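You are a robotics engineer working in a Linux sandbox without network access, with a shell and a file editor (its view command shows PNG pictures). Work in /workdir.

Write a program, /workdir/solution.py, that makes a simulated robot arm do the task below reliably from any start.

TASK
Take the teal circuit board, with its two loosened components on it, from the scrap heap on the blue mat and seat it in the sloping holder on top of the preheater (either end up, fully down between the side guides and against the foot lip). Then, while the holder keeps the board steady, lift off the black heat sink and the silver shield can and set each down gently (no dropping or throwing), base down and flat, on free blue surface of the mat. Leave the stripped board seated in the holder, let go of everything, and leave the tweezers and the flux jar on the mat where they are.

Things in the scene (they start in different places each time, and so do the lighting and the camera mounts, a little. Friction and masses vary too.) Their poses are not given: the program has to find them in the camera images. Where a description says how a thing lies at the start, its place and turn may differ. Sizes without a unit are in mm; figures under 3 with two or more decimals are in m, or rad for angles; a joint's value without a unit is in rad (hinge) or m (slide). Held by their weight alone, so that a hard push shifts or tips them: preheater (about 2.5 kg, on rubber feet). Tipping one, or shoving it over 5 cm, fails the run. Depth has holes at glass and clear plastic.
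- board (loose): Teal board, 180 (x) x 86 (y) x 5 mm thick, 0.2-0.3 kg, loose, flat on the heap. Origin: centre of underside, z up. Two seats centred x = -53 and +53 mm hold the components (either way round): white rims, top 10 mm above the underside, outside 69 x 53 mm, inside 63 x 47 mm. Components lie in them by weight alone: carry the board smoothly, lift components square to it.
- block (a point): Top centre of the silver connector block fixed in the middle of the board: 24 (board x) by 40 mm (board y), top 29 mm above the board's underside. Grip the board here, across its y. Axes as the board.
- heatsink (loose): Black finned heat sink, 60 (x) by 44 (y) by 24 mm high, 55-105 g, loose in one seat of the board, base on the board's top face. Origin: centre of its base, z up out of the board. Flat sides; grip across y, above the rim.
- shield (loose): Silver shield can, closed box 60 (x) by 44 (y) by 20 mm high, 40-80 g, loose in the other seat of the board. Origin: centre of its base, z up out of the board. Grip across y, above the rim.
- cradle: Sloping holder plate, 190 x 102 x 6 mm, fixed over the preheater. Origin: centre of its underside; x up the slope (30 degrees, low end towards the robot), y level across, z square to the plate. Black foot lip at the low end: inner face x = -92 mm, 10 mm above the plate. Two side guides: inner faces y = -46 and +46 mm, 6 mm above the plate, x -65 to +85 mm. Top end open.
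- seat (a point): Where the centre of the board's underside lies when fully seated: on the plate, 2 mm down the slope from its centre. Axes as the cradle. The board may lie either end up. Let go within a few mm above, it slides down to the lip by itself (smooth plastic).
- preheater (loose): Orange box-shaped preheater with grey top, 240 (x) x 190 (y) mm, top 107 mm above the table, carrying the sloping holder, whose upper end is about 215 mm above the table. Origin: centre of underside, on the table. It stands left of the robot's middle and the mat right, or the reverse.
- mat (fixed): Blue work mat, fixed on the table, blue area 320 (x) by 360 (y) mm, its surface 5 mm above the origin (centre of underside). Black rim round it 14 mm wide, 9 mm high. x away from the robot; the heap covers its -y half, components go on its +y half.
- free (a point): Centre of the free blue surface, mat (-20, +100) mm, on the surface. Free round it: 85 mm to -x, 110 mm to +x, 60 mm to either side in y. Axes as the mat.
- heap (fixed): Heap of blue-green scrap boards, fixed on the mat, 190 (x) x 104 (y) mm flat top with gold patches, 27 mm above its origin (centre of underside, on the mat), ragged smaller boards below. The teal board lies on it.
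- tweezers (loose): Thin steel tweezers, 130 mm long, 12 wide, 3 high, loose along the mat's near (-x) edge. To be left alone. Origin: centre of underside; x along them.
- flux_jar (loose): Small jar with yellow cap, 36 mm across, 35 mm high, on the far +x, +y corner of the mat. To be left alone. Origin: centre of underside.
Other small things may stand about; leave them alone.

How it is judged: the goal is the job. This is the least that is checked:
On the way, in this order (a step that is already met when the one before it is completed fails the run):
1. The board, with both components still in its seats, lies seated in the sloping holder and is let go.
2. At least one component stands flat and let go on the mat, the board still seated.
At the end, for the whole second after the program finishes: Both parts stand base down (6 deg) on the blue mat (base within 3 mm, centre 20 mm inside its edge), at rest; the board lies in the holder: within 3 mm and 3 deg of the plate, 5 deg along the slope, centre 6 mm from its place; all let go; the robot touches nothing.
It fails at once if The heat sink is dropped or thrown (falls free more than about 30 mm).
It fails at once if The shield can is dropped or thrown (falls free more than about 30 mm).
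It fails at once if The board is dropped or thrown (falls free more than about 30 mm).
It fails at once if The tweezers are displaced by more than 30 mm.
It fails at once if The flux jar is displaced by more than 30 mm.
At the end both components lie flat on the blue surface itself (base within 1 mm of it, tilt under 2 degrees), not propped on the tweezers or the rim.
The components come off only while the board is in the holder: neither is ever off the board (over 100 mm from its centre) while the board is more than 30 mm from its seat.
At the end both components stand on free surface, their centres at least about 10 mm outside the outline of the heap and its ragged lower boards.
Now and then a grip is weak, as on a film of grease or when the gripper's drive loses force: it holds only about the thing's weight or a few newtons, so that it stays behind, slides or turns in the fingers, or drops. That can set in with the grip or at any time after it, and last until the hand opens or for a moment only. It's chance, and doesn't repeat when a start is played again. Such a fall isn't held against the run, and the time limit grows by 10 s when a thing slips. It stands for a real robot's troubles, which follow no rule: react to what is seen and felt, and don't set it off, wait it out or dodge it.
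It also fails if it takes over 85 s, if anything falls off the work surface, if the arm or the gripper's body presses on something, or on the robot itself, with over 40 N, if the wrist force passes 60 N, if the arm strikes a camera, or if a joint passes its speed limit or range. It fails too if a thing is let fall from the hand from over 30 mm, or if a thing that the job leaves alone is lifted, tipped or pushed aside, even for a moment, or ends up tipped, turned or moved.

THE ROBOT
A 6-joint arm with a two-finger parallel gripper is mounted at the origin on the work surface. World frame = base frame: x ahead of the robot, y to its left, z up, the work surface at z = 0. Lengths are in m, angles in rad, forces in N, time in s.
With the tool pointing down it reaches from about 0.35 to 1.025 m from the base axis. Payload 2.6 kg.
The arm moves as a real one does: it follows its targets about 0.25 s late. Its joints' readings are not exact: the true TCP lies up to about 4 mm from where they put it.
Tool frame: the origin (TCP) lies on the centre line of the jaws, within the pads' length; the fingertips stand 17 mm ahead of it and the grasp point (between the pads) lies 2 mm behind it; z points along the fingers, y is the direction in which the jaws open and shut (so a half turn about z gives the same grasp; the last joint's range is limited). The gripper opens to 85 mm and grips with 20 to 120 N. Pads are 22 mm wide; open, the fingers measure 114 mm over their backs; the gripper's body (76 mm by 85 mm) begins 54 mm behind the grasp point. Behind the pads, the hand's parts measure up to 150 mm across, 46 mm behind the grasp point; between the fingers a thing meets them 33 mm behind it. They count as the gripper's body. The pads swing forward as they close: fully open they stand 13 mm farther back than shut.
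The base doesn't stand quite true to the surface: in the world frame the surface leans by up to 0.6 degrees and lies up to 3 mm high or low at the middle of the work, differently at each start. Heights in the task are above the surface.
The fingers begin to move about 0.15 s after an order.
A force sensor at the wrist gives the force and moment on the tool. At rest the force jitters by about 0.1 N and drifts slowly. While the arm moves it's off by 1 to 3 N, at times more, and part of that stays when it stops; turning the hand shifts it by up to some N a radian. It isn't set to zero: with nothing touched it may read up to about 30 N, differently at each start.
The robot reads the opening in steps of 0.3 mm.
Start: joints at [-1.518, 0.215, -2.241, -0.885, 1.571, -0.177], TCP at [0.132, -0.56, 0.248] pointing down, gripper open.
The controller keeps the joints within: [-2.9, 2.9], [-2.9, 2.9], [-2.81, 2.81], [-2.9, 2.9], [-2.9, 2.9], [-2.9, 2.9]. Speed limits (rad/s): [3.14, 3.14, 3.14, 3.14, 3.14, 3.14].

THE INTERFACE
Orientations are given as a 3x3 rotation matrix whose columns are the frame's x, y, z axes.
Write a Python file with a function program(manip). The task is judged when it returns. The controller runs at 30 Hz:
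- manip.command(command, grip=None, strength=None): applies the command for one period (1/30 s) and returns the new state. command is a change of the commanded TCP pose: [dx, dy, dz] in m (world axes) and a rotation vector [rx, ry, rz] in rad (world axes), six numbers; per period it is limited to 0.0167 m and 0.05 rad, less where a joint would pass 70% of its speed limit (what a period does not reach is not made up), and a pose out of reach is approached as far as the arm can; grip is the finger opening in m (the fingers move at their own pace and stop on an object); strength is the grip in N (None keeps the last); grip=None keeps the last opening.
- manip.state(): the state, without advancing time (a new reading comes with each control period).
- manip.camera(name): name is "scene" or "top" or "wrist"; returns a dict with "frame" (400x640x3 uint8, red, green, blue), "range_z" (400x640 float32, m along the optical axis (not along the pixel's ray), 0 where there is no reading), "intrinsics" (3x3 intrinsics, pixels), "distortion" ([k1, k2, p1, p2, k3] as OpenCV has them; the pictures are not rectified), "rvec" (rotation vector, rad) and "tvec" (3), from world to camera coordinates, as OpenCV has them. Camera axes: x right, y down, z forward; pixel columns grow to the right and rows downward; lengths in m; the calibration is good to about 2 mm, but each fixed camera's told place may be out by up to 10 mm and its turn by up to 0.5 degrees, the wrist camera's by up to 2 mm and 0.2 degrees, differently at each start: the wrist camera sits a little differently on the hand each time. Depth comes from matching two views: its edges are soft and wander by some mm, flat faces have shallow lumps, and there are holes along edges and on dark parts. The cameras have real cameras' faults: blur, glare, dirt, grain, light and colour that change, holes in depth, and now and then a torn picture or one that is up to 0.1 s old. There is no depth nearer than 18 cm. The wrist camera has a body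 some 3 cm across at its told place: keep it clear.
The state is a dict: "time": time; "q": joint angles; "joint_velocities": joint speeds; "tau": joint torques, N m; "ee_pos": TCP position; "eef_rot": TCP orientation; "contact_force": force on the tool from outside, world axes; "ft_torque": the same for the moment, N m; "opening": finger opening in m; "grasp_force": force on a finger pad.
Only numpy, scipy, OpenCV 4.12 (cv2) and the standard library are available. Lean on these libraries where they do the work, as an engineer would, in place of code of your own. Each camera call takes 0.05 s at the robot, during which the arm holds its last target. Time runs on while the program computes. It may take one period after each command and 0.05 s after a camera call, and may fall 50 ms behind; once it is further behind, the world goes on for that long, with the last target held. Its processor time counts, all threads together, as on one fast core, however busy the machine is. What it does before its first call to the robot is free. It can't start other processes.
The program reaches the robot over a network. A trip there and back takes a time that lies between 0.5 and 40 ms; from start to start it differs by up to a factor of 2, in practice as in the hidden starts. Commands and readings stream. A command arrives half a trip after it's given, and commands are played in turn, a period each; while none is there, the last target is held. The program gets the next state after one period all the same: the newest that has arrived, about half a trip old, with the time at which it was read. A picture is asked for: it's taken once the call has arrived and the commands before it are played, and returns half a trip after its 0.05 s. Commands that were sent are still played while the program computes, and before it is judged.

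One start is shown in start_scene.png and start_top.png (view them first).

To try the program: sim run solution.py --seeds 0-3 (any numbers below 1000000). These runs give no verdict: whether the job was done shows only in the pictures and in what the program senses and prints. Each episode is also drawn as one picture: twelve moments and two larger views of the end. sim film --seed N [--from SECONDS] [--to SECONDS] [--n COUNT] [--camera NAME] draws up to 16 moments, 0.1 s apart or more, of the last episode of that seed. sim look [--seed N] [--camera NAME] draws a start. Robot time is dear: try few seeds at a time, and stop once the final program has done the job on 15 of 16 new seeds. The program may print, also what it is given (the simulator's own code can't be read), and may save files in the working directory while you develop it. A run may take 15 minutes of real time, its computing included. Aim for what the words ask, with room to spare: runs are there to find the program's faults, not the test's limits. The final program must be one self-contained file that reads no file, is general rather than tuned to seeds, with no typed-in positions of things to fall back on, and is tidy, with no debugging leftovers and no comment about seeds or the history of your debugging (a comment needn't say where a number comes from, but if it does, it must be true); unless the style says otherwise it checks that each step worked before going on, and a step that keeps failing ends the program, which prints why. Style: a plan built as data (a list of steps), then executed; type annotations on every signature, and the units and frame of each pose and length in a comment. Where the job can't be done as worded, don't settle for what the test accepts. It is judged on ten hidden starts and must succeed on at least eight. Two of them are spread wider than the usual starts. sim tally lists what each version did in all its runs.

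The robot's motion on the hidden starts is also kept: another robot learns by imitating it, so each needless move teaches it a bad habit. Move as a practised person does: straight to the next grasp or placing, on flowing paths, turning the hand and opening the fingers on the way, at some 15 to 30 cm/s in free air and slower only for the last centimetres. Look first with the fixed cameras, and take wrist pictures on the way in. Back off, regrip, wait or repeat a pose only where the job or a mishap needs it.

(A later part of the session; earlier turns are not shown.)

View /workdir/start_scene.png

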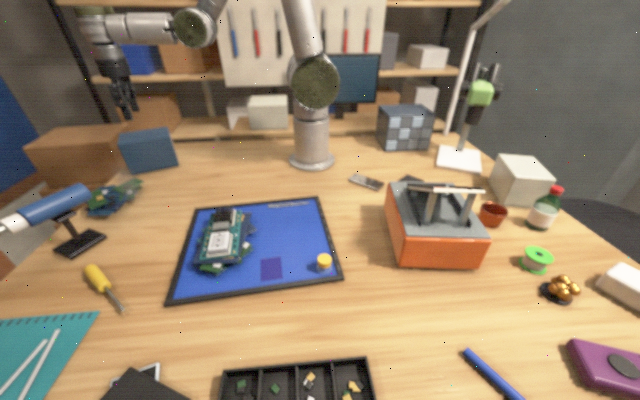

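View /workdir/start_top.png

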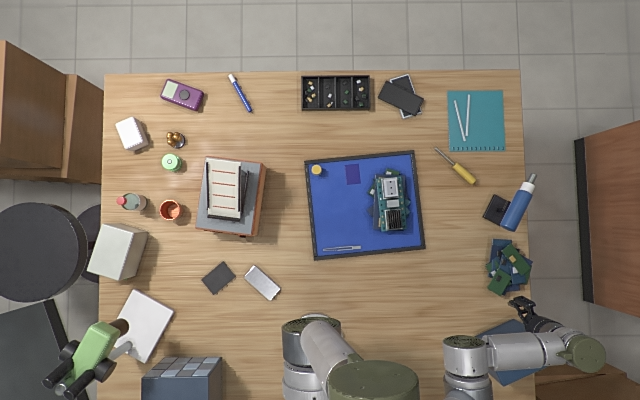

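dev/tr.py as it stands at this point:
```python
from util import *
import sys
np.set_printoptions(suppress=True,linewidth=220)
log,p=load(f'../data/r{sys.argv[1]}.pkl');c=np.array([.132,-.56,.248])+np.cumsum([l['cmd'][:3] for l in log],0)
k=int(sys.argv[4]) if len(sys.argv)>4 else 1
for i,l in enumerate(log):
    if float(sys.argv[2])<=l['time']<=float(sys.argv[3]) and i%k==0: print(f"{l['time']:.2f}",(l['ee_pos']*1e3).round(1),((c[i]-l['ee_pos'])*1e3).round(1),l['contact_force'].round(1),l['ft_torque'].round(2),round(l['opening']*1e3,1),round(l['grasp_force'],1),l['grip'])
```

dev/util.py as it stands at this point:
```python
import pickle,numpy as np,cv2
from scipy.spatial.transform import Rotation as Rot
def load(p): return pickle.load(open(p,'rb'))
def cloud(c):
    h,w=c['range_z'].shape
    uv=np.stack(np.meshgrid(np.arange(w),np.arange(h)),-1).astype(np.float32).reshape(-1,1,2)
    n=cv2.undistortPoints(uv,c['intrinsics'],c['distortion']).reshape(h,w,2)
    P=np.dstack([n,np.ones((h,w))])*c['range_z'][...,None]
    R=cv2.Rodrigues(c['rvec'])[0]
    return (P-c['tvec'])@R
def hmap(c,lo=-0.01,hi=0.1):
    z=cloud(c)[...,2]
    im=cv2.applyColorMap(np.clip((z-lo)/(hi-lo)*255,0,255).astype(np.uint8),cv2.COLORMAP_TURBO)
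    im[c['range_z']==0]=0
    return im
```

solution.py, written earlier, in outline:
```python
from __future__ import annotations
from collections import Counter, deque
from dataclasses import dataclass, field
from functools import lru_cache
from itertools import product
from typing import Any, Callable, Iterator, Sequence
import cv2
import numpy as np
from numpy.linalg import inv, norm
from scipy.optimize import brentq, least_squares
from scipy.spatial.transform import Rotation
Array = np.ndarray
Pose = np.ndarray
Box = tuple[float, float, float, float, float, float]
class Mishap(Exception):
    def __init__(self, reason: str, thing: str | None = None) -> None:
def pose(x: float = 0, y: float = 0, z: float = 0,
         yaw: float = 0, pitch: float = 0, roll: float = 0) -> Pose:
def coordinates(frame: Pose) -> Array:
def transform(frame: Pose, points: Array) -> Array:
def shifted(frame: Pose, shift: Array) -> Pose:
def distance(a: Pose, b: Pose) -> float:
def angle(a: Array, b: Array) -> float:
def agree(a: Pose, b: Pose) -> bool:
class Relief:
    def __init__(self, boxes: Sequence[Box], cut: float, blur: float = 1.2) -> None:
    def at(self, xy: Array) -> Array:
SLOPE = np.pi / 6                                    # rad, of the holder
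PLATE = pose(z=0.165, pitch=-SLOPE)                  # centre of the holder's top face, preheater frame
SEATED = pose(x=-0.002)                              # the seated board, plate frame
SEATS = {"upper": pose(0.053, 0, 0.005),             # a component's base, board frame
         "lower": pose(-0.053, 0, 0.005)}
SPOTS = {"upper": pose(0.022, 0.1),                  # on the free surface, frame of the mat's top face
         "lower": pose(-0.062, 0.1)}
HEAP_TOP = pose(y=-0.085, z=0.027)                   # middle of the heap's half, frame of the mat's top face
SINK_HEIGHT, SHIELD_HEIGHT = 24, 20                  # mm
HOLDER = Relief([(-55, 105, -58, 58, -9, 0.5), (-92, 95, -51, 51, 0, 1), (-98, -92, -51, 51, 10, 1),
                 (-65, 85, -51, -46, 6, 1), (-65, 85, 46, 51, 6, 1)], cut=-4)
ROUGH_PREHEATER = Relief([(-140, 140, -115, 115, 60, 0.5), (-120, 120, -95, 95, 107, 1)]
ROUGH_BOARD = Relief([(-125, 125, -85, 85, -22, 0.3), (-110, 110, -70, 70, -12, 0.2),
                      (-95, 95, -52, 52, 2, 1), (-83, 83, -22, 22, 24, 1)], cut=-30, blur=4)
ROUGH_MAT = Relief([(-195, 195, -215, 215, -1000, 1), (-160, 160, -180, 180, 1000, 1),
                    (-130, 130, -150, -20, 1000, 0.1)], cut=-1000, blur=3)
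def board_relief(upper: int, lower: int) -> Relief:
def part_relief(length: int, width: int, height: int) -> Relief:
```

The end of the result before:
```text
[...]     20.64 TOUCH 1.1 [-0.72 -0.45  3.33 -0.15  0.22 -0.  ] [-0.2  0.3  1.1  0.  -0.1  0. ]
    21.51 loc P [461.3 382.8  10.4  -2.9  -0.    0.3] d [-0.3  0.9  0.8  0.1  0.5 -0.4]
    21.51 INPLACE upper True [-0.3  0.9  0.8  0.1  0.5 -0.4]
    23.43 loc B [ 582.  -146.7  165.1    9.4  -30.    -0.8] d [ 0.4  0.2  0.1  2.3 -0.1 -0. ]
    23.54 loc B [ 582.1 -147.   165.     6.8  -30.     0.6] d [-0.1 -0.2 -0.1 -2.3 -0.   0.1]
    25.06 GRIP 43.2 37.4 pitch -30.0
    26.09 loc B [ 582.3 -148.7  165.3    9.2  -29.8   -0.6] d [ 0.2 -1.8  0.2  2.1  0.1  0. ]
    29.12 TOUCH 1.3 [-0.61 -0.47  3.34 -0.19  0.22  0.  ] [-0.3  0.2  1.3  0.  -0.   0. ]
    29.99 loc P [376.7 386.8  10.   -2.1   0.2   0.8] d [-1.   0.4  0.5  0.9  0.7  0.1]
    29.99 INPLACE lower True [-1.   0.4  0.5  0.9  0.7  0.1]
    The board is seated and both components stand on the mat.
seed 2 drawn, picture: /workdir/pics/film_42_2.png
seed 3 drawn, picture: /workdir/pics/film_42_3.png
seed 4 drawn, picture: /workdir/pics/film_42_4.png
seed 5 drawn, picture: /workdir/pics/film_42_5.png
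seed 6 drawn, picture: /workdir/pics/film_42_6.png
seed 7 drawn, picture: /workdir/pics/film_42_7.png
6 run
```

```bash
cd /workdir/dev; python3 tr.py 3 20.8 22.2 2; echo; python3 tr.py 5 5.6 6.9 2;echo; python3 tr.py 7 6.3 7.5 1; python3 - <<'E'
from util import *
for s in (2,3):
    log,p=load(f'../data/r{s}.pkl');print(s,[(round(l['time'],2),round(l['grasp_force']),round(l['opening']*1e3,1)) for l in log if 4<l['time']<8][::3])
E
```

```bash
cd /workdir/dev; cat > t3.py <<'E'
import sys,re;sys.path.insert(0,'..')
from util import *
import solution as S
from solution import *
import time
np.set_printoptions(suppress=True,linewidth=200)
f=lambda T:None if T is None else (coordinates(T)*[1e3,1e3,1e3,57.3,57.3,57.3]).round(1)
U=np.array([1e3,1e3,1e3,57.3,57.3,57.3])
truth={2:[435.7,249.2,164.4,-10.6,-29.8,.2],3:[601.5,-299.7,162.4,-8,-30.2,.5],4:[484,307.6,164.6,-7.7,-29.4,-.2],5:[500.9,-238,161.3,-11,-29.7,.7],6:[516.5,284,166.4,-4.1,-29.3,.1],7:[582,-147,165,6.9,-30,.6],1:[491.2,-256.9,163.3,-2.5,-29.3,.3],24:[460.6,-106.8,163.1,-10.1,-30,.7]}
rng=np.random.default_rng(0)
for s,t in truth.items():
    log,p=load(f'../data/r{s}.pkl');T=pose(*np.array(t)/U)
    for i,c in enumerate(p):
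        if c['name']!='wrist' or c['st']['time']<9 or 0.03<c['st']['opening']<.04 or np.linalg.norm(c['st']['ee_pos']-T[:3,3])>.2: continue
        v=View(c);hs=[]
        for k in('upper','lower'):
            q,col=v.points(T@SEATS[k],(.022,.015));hs.append(0 if seat_is_empty(v,T@SEATS[k]) or (len(q)<100 and c['st']['opening']<.05) else 24 if len(q) and col.mean()<90 else 20)
        E=[];t0=time.process_time()
        for n in range(8):
            r=locate(v,T@pose(*rng.uniform(-1,1,6)*[4,4,2,2,1,1]/U),board_relief(*hs))
            if r is not None:E.append(f(inv(T)@r))
        print(s,i,hs,len(E),abs(np.array(E)).max(0) if E else '',round((time.process_time()-t0)/8,3))
E
OPENBLAS_NUM_THREADS=1 python3 t3.py
```

```text
20.81 [ 542.4 -290.8  160.4] [ 0.5 -0.2 -1. ] [6.5 0.8 2.1] [0.11 0.35 0.06] 43.2 37.4 0.0
20.88 [ 542.5 -290.8  160.3] [ 0.4 -0.1 -0.9] [ 5.3 -0.2  2.9] [ 0.02  0.4  -0.01] 43.2 37.8 0.0
20.94 [ 542.4 -290.8  160.3] [-0.6  0.   0.9] [ 4.8 -0.1  2.5] [ 0.04  0.45 -0.02] 43.2 37.8 0.0
21.01 [ 542.4 -290.8  160.3] [-2.6  0.2  4.2] [ 5.2 -0.1  2.1] [0.08 0.45 0.02] 43.2 37.7 0.0
21.07 [ 542.4 -290.8  160.2] [-4.6  0.5  7.7] [ 5.4 -0.1  1.5] [0.06 0.47 0.02] 43.2 37.7 0.0
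21.14 [ 542.4 -290.8  160.3] [-6.7  0.7 11.6] [ 7.5 -0.3 -2.3] [0.06 0.5  0.  ] 43.5 13.6 0.0
21.21 [ 541.6 -290.   162.6] [-9.5  0.4 15.5] [ 7.8 -0.3 -1. ] [0.04 0.4  0.01] 43.9 7.1 0.0
21.27 [ 539.8 -289.2  165.7] [-12.8   0.5  21.2] [ 7.6 -0.5 -1. ] [-0.06  0.38 -0.03] 43.9 5.9 0.0
21.34 [ 536.9 -289.   169.8] [-14.1   7.6  27.2] [ 7.2  0.3 -1.5] [0.12 0.37 0.06] 43.9 3.0 0.0
21.41 [ 533.3 -288.5  175.9] [-11.2  22.1  27.8] [ 6.9 -0.2 -0.5] [0.03 0.4  0.  ] 35.7 0.0 0.0
21.48 [ 529.9 -286.3  184. ] [-7.7 19.9 19.7] [ 7.  -0.3  0.3] [-0.    0.4  -0.02] 25.2 0.0 0.064
21.54 [ 527.  -281.7  192. ] [-4.8 15.2 11.8] [5.5 0.3 0.5] [0.08 0.38 0.04] 14.3 0.0 0.064
21.61 [ 524.9 -277.2  197.2] [-2.7 10.8  6.5] [6.2 0.  0.5] [0.07 0.39 0.03] 12.6 0.0 0.064
21.68 [ 523.7 -273.3  200.3] [-1.6  6.9  3.5] [6.4 0.3 0.6] [0.09 0.38 0.04] 22.1 0.0 0.064
21.74 [ 522.9 -270.8  201.9] [-0.8  4.4  1.9] [7.  0.  0.3] [0.08 0.38 0.04] 32.3 0.0 0.064
21.81 [ 522.4 -269.3  202.6] [-0.2  2.9  1.1] [6.9 0.1 0.4] [0.08 0.38 0.03] 42.2 0.0 0.064
21.88 [ 522.1 -268.2  203.1] [-1.   0.9  2.2] [7.1 0.1 0. ] [0.07 0.38 0.03] 52.0 0.0 0.064
21.94 [ 521.9 -267.5  203.3] [-3.6 -1.9  5.8] [6.8 0.3 0. ] [0.07 0.37 0.03] 61.9 0.0 0.064
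22.01 [ 521.3 -267.2  203.8] [-7.4 -5.7 11.5] [ 7.  -0.2 -0.2] [0.06 0.39 0.01] 63.9 0.0 0.064
22.07 [ 520.5 -266.6  205.2] [-12.6 -10.9  18.4] [ 7.4  0.5 -0.9] [0.11 0.37 0.05] 63.9 0.0 0.064
22.14 [ 518.2 -267.9  208.3] [-15.4 -13.3  22.3] [ 7.3  0.  -1.1] [0.1  0.37 0.04] 63.9 0.0 0.064

5.61 [585.4 104.   57.4] [-0.1 -0.3 -1.1] [  3.3 -18.3  -5.7] [-1.06 -0.23  0.25] 38.8 60.4 0.0
5.76 [585.4 103.9  57.4] [-0.1 -0.3  1. ] [  1.9 -19.   -0.5] [-1.34 -0.01  0.24] 38.8 60.9 0.0
5.83 [585.3 103.9  57. ] [ 0.1 -0.3  5.3] [  3.8 -18.3  -3.3] [-1.17 -0.39  0.26] 39.8 16.4 0.0
5.89 [585.2 103.9  57. ] [ 0.2 -0.3  9.4] [  2.7 -18.8  -3.5] [-1.24 -0.14  0.25] 39.8 13.9 0.0
5.96 [585.1 103.9  57. ] [ 0.3 -0.3 13.8] [  4.2 -18.2  -3.8] [-1.21 -0.47  0.25] 39.8 13.8 0.0
6.03 [584.2 103.8  57.8] [ 1.2 -0.3 20.2] [  2.5 -18.7  -6.6] [-1.25 -0.24  0.24] 39.8 13.3 0.0
6.09 [585.  103.8  61.6] [ 0.2 -1.3 26.4] [  3.1 -18.8  -6. ] [-1.32 -0.24  0.25] 39.8 11.6 0.0
6.16 [585.9 103.7  67.1] [-2.7 -6.5 32.8] [  3.3 -19.   -5.5] [-1.35 -0.24  0.25] 39.8 9.2 0.0
6.22 [586.4 103.6  74.2] [ -6.6 -15.6  38.1] [  3.2 -19.1  -5.8] [-1.36 -0.27  0.24] 39.1 8.9 0.0
6.29 [586.  103.7  83.2] [-10.8 -27.4  41.2] [  2.8 -17.8  -5.3] [-1.22 -0.29  0.24] 29.2 0.0 0.0
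6.36 [584.8 101.2  93.4] [ -9.6 -24.9  31. ] [  4.2 -17.3  -4.1] [-1.18 -0.31  0.22] 18.4 0.0 0.06
6.42 [581.4  95.2 102.4] [ -6.2 -18.8  22. ] [  3.  -18.9  -5. ] [-1.28 -0.2   0.21] 7.8 0.0 0.06
6.49 [579.3  89.8 110.9] [ -4.1 -13.4  13.6] [  3.1 -19.2  -3.9] [-1.27 -0.21  0.18] 2.0 0.0 0.06
6.56 [577.8  85.4 116.5] [-2.6 -9.1  7.9] [  2.9 -19.7  -3.8] [-1.3  -0.19  0.17] 11.6 0.0 0.06
6.62 [576.5  82.2 119.5] [-1.3 -5.9  4.9] [  3.3 -18.5  -4.1] [-1.3  -0.19  0.17] 21.4 0.0 0.06
6.69 [575.8  80.2 121.4] [-0.6 -3.9  3. ] [  3.  -18.5  -4. ] [-1.29 -0.19  0.16] 31.6 0.0 0.06
6.76 [575.4  78.8 122.5] [ 0.  -2.1  2.3] [  2.9 -19.2  -4.5] [-1.28 -0.19  0.16] 41.5 0.0 0.06
6.83 [575.1  78.  123.2] [1.3 1.2 3.7] [  3.  -18.6  -4.6] [-1.29 -0.19  0.16] 51.3 0.0 0.06
6.89 [574.9  77.5 123.7] [3.3 6.  7.1] [  2.8 -18.5  -4.8] [-1.29 -0.17  0.16] 59.5 0.0 0.06

6.33 [424.5 193.3  61.1] [ 0.  -0.6  0.1] [  3.7 -14.1   4.6] [-0.34 -0.06 -0.19] 38.8 60.6 0.0
6.36 [424.5 193.3  61.1] [ 0.  -0.6  1.3] [  3.8 -14.    3.5] [-0.32 -0.13 -0.19] 38.8 60.6 0.0
6.39 [424.4 193.3  61. ] [ 0.1 -0.6  3.4] [  3.9 -13.9   2.9] [-0.28 -0.19 -0.17] 39.1 39.5 0.0
6.42 [424.4 193.3  61. ] [ 0.1 -0.6  5.4] [  4.5 -13.7   2.1] [-0.25 -0.25 -0.18] 39.1 36.2 0.0
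6.46 [424.3 193.3  61. ] [ 0.3 -0.6  7.4] [  4.4 -13.9   1.7] [-0.26 -0.24 -0.18] 39.1 33.9 0.0
6.49 [424.1 193.2  61. ] [ 0.5 -0.6  9.4] [  4.3 -13.6   3.1] [-0.26 -0.27 -0.18] 39.4 33.1 0.0
6.53 [423.9 193.2  61. ] [ 0.7 -0.5 11.4] [  4.9 -13.5   3. ] [-0.21 -0.32 -0.18] 39.4 33.0 0.0
6.56 [423.2 193.   61. ] [ 1.3 -0.3 13.8] [  4.5 -13.7  -0.3] [-0.25 -0.21 -0.18] 39.4 32.6 0.0
6.59 [422.4 192.8  61.3] [ 2.2 -0.2 16.6] [  3.5 -14.3  -1.8] [-0.3  -0.08 -0.18] 39.4 32.1 0.0
6.62 [421.9 192.8  62.4] [ 2.6 -0.2 19.5] [  3.3 -14.3  -1.3] [-0.28 -0.07 -0.18] 39.4 31.1 0.0
6.66 [422.1 192.8  64.2] [ 2.5 -0.3 22.5] [  3.9 -14.   -0.7] [-0.3  -0.07 -0.18] 39.4 29.2 0.0
6.69 [422.4 192.8  66.4] [ 2.8 -0.9 25.7] [  3.5 -14.1  -1. ] [-0.33 -0.07 -0.18] 39.1 27.1 0.0
6.72 [422.6 192.8  68.7] [ 3.9 -2.4 29.2] [  3.4 -14.4  -1.1] [-0.36 -0.09 -0.18] 39.1 24.7 0.0
6.76 [422.8 192.9  71.4] [ 5.8 -4.7 32.4] [  3.7 -15.   -0.8] [-0.38 -0.08 -0.17] 39.1 21.6 0.0
6.79 [423.  192.9  74.5] [ 8.2 -7.8 35.2] [  3.3 -14.8  -0.2] [-0.39 -0.08 -0.18] 39.1 16.9 0.0
6.83 [423.3 193.3  78.1] [ 11.1 -11.8  37.7] [  4.8 -16.6  -0.4] [ 0.42 -0.25 -0.18] 37.4 4.3 0.0
6.86 [424.  193.   82.4] [ 14.  -15.8  39.6] [  3.6 -12.6   1.2] [-0.18 -0.06 -0.17] 32.3 0.0 0.0
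6.89 [425.  192.4  87. ] [ 16.7 -19.7  40.7] [  3.4 -13.4   0.9] [-0.26 -0.06 -0.18] 26.9 0.0 0.0
6.92 [426.4 191.2  91.9] [ 15.3 -18.6  35.8] [  3.3 -14.    1.3] [-0.27 -0.07 -0.18] 21.4 0.0 0.06
6.96 [428.  189.6  97. ] [ 13.7 -17.   30.6] [  2.5 -14.    1.6] [-0.28 -0.06 -0.18] 16.3 0.0 0.06
6.99 [430.1 187.6 102.4] [ 11.7 -15.   25.3] [  3.2 -14.2   2.1] [-0.29 -0.06 -0.18] 10.9 0.0 0.06
7.03 [432.3 185.4 107.5] [  9.5 -12.8  20.1] [  3.6 -14.    2.9] [-0.32 -0.08 -0.19] 5.4 0.0 0.06
7.06 [434.1 183.4 111.9] [  7.6 -10.7  15.8] [  3.1 -14.4   3.1] [-0.33 -0.08 -0.19] 1.0 0.0 0.06
7.09 [435.5 181.6 115.4] [ 6.2 -9.  12.3] [  3.4 -14.1   2.1] [-0.32 -0.07 -0.19] 3.1 0.0 0.06
7.12 [436.6 180.  118.1] [ 5.1 -7.4  9.5] [  3.3 -14.1   2.3] [-0.32 -0.05 -0.19] 7.5 0.0 0.06
7.16 [437.5 178.6 120.3] [ 4.2 -6.   7.4] [  3.4 -14.2   2. ] [-0.33 -0.06 -0.19] 12.6 0.0 0.06
7.19 [438.2 177.5 121.9] [ 3.5 -4.9  5.8] [  3.7 -14.4   2.2] [-0.32 -0.05 -0.19] 17.7 0.0 0.06
7.22 [438.8 176.5 123.1] [ 2.9 -3.9  4.5] [  3.4 -14.2   2.2] [-0.32 -0.04 -0.19] 22.4 0.0 0.06
7.26 [439.2 175.8 124.1] [ 2.5 -3.2  3.6] [  3.5 -14.2   1.9] [-0.31 -0.04 -0.2 ] 27.5 0.0 0.06
7.29 [439.6 175.2 124.8] [ 2.1 -2.5  2.9] [  3.9 -14.    1.9] [-0.31 -0.05 -0.2 ] 32.6 0.0 0.06
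7.33 [439.9 174.7 125.4] [ 1.6 -1.7  2.7] [  3.6 -13.7   1.6] [-0.31 -0.04 -0.19] 37.4 0.0 0.06
7.36 [440.1 174.3 125.8] [ 0.7 -0.6  3.1] [  3.8 -13.9   1.5] [-0.3  -0.04 -0.21] 42.5 0.0 0.06
7.39 [440.3 174.  126.2] [-0.4  0.9  4.1] [  3.7 -14.    1.5] [-0.3  -0.04 -0.2 ] 47.6 0.0 0.06
7.42 [440.4 173.7 126.4] [-1.8  2.7  5.7] [  3.6 -14.2   1.7] [-0.3  -0.04 -0.19] 52.4 0.0 0.06
7.46 [440.3 173.6 126.6] [-3.4  4.8  7.8] [  3.7 -13.9   1.4] [-0.31 -0.05 -0.19] 57.5 0.0 0.06
7.49 [439.9 173.6 126.8] [-5.   7.2 10.4] [  4.  -13.9   1.5] [-0.29 -0.04 -0.2 ] 59.8 0.0 0.06
2 [(4.03, 0, 59.8), (4.13, 0, 51.7), (4.23, 60, 38.8), (4.4, 61, 38.8), (4.5, 61, 38.8), (4.6, 61, 38.8), (4.7, 60, 38.8), (4.8, 60, 38.8), (4.9, 60, 38.8), (5.0, 60, 38.8), (5.1, 60, 38.8), (5.2, 60, 38.8), (5.3, 60, 38.8), (5.4, 60, 38.8), (5.5, 60, 38.8), (5.6, 60, 38.8), (5.7, 60, 38.8), (5.8, 60, 38.8), (5.9, 60, 38.8), (6.0, 60, 38.8), (6.1, 60, 38.8), (6.2, 60, 38.8), (6.3, 60, 38.8), (6.4, 60, 38.8), (6.5, 60, 38.8), (6.73, 60, 38.8), (6.83, 60, 38.8), (7.0, 60, 38.8), (7.1, 60, 38.8), (7.2, 60, 38.8), (7.3, 60, 38.8), (7.4, 60, 38.8), (7.5, 60, 38.8), (7.67, 60, 38.8), (7.77, 60, 38.8), (7.87, 60, 38.8), (7.97, 60, 38.8)]
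3 [(4.08, 0, 85.3), (4.17, 0, 85.3), (4.28, 0, 85.3), (4.38, 0, 85.3), (4.54, 0, 85.3), (4.64, 0, 85.3), (4.74, 0, 73.1), (4.84, 0, 60.5), (4.94, 0, 59.8), (5.04, 0, 59.8), (5.14, 0, 59.8), (5.24, 0, 59.8), (5.34, 0, 59.8), (5.44, 0, 59.8), (5.54, 0, 59.8), (5.64, 0, 51.7), (5.74, 60, 38.8), (5.91, 60, 38.8), (6.01, 61, 38.8), (6.11, 60, 38.8), (6.21, 60, 38.8), (6.31, 60, 38.8), (6.41, 60, 38.8), (6.51, 60, 38.8), (6.61, 60, 38.8), (6.71, 60, 38.8), (6.81, 60, 38.8), (6.91, 60, 38.8), (7.01, 60, 38.8), (7.11, 60, 38.8), (7.21, 60, 38.8), (7.31, 26, 39.4), (7.41, 62, 38.4), (7.51, 62, 38.4), (7.68, 62, 38.4), (7.85, 62, 38.4)]
```

```text
2 8 [24, 20] 8 [0.2 0.2 0.  0.  0.1 0.1] 0.019
2 9 [24, 20] 8 [0.  0.2 0.1 0.2 0.  0. ] 0.018
2 12 [0, 20] 8 [0.1 0.1 0.  0.2 0.  0.1] 0.022
2 13 [0, 0] 8 [7.6 3.9 0.1 5.1 0.1 0.1] 0.018
3 8 [20, 24] 8 [0.8 0.2 0.  0.4 0.1 0.1] 0.019
3 9 [20, 24] 8 [0.3 0.2 0.  0.2 0.  0. ] 0.018
3 12 [0, 24] 8 [0.3 0.  0.  0.2 0.1 0.1] 0.021
3 13 [0, 24] 8 [0.4 0.3 0.1 0.1 0.1 0.1] 0.02
3 14 [0, 24] 8 [0.3 0.3 0.  0.2 0.  0.1] 0.018
3 15 [0, 0] 8 [2.5 9.5 0.2 3.3 0.2 0.3] 0.02
4 8 [24, 20] 8 [0.1 0.3 0.  0.1 0.  0.1] 0.014
4 9 [24, 20] 8 [0.1 0.2 0.1 0.  0.1 0.1] 0.013
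4 12 [0, 20] 8 [0.2 0.6 0.1 0.2 0.1 0.1] 0.015
4 13 [0, 0] 8 [6.6 6.5 0.2 6.7 0.1 0.1] 0.014
5 11 [20, 24] 8 [0.1 0.2 0.  0.1 0.1 0. ] 0.013
5 12 [20, 24] 8 [0.1 0.1 0.  0.2 0.  0. ] 0.011
5 15 [0, 24] 8 [0.1 0.2 0.1 0.1 0.  0.2] 0.016
5 16 [0, 0] 8 [ 7.6 11.1  0.4  7.   0.6  0.4] 0.014
6 8 [20, 20] 8 [0.2 0.3 0.1 0.4 0.  0.1] 0.014
6 9 [20, 20] 8 [0.3 0.5 0.  0.5 0.1 0.1] 0.012
6 12 [0, 20] 8 [0.5 0.7 0.  0.2 0.  0.1] 0.016
6 13 [0, 0] 8 [0.7 5.1 0.2 5.6 0.2 0.1] 0.016
7 11 [20, 24] 8 [0.4 0.2 0.  0.1 0.1 0. ] 0.016
7 12 [20, 24] 8 [0.3 0.1 0.  0.2 0.1 0.1] 0.013
7 15 [0, 24] 8 [0.2 0.3 0.1 0.2 0.  0.1] 0.019
7 16 [0, 24] 8 [0.1 0.  0.  0.1 0.  0. ] 0.021
7 17 [0, 0] 8 [0.4 9.7 0.2 5.7 0.2 0.3] 0.024
1 8 [24, 20] 8 [0.1 0.  0.1 0.2 0.1 0. ] 0.019
1 9 [24, 20] 8 [0.1 0.2 0.  0.2 0.1 0.1] 0.016
1 10 [0, 0] 8 [0.5 8.  0.5 2.3 0.3 0.3] 0.012
1 13 [0, 20] 8 [0.  0.1 0.  0.4 0.  0.1] 0.02
1 14 [0, 20] 8 [0.2 0.1 0.  0.1 0.  0.1] 0.021
1 15 [0, 0] 8 [0.3 0.9 0.3 2.8 0.2 0.2] 0.023
24 8 [20, 20] 8 [0.9 0.2 0.2 0.2 0.1 0.1] 0.013
24 9 [20, 20] 8 [0.2 0.2 0.1 0.1 0.1 0.1] 0.012
24 10 [0, 0] 8 [0.4 6.5 0.8 1.9 0.2 0.2] 0.013
24 13 [20, 24] 8 [1.9 1.1 0.5 0.1 0.5 0.3] 0.014
24 14 [0, 0] 8 [14.9  2.   0.7  0.3  0.9  0.1] 0.015
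24 17 [0, 0] 8 [0.2 0.  0.2 0.3 0.  0.1] 0.015
```

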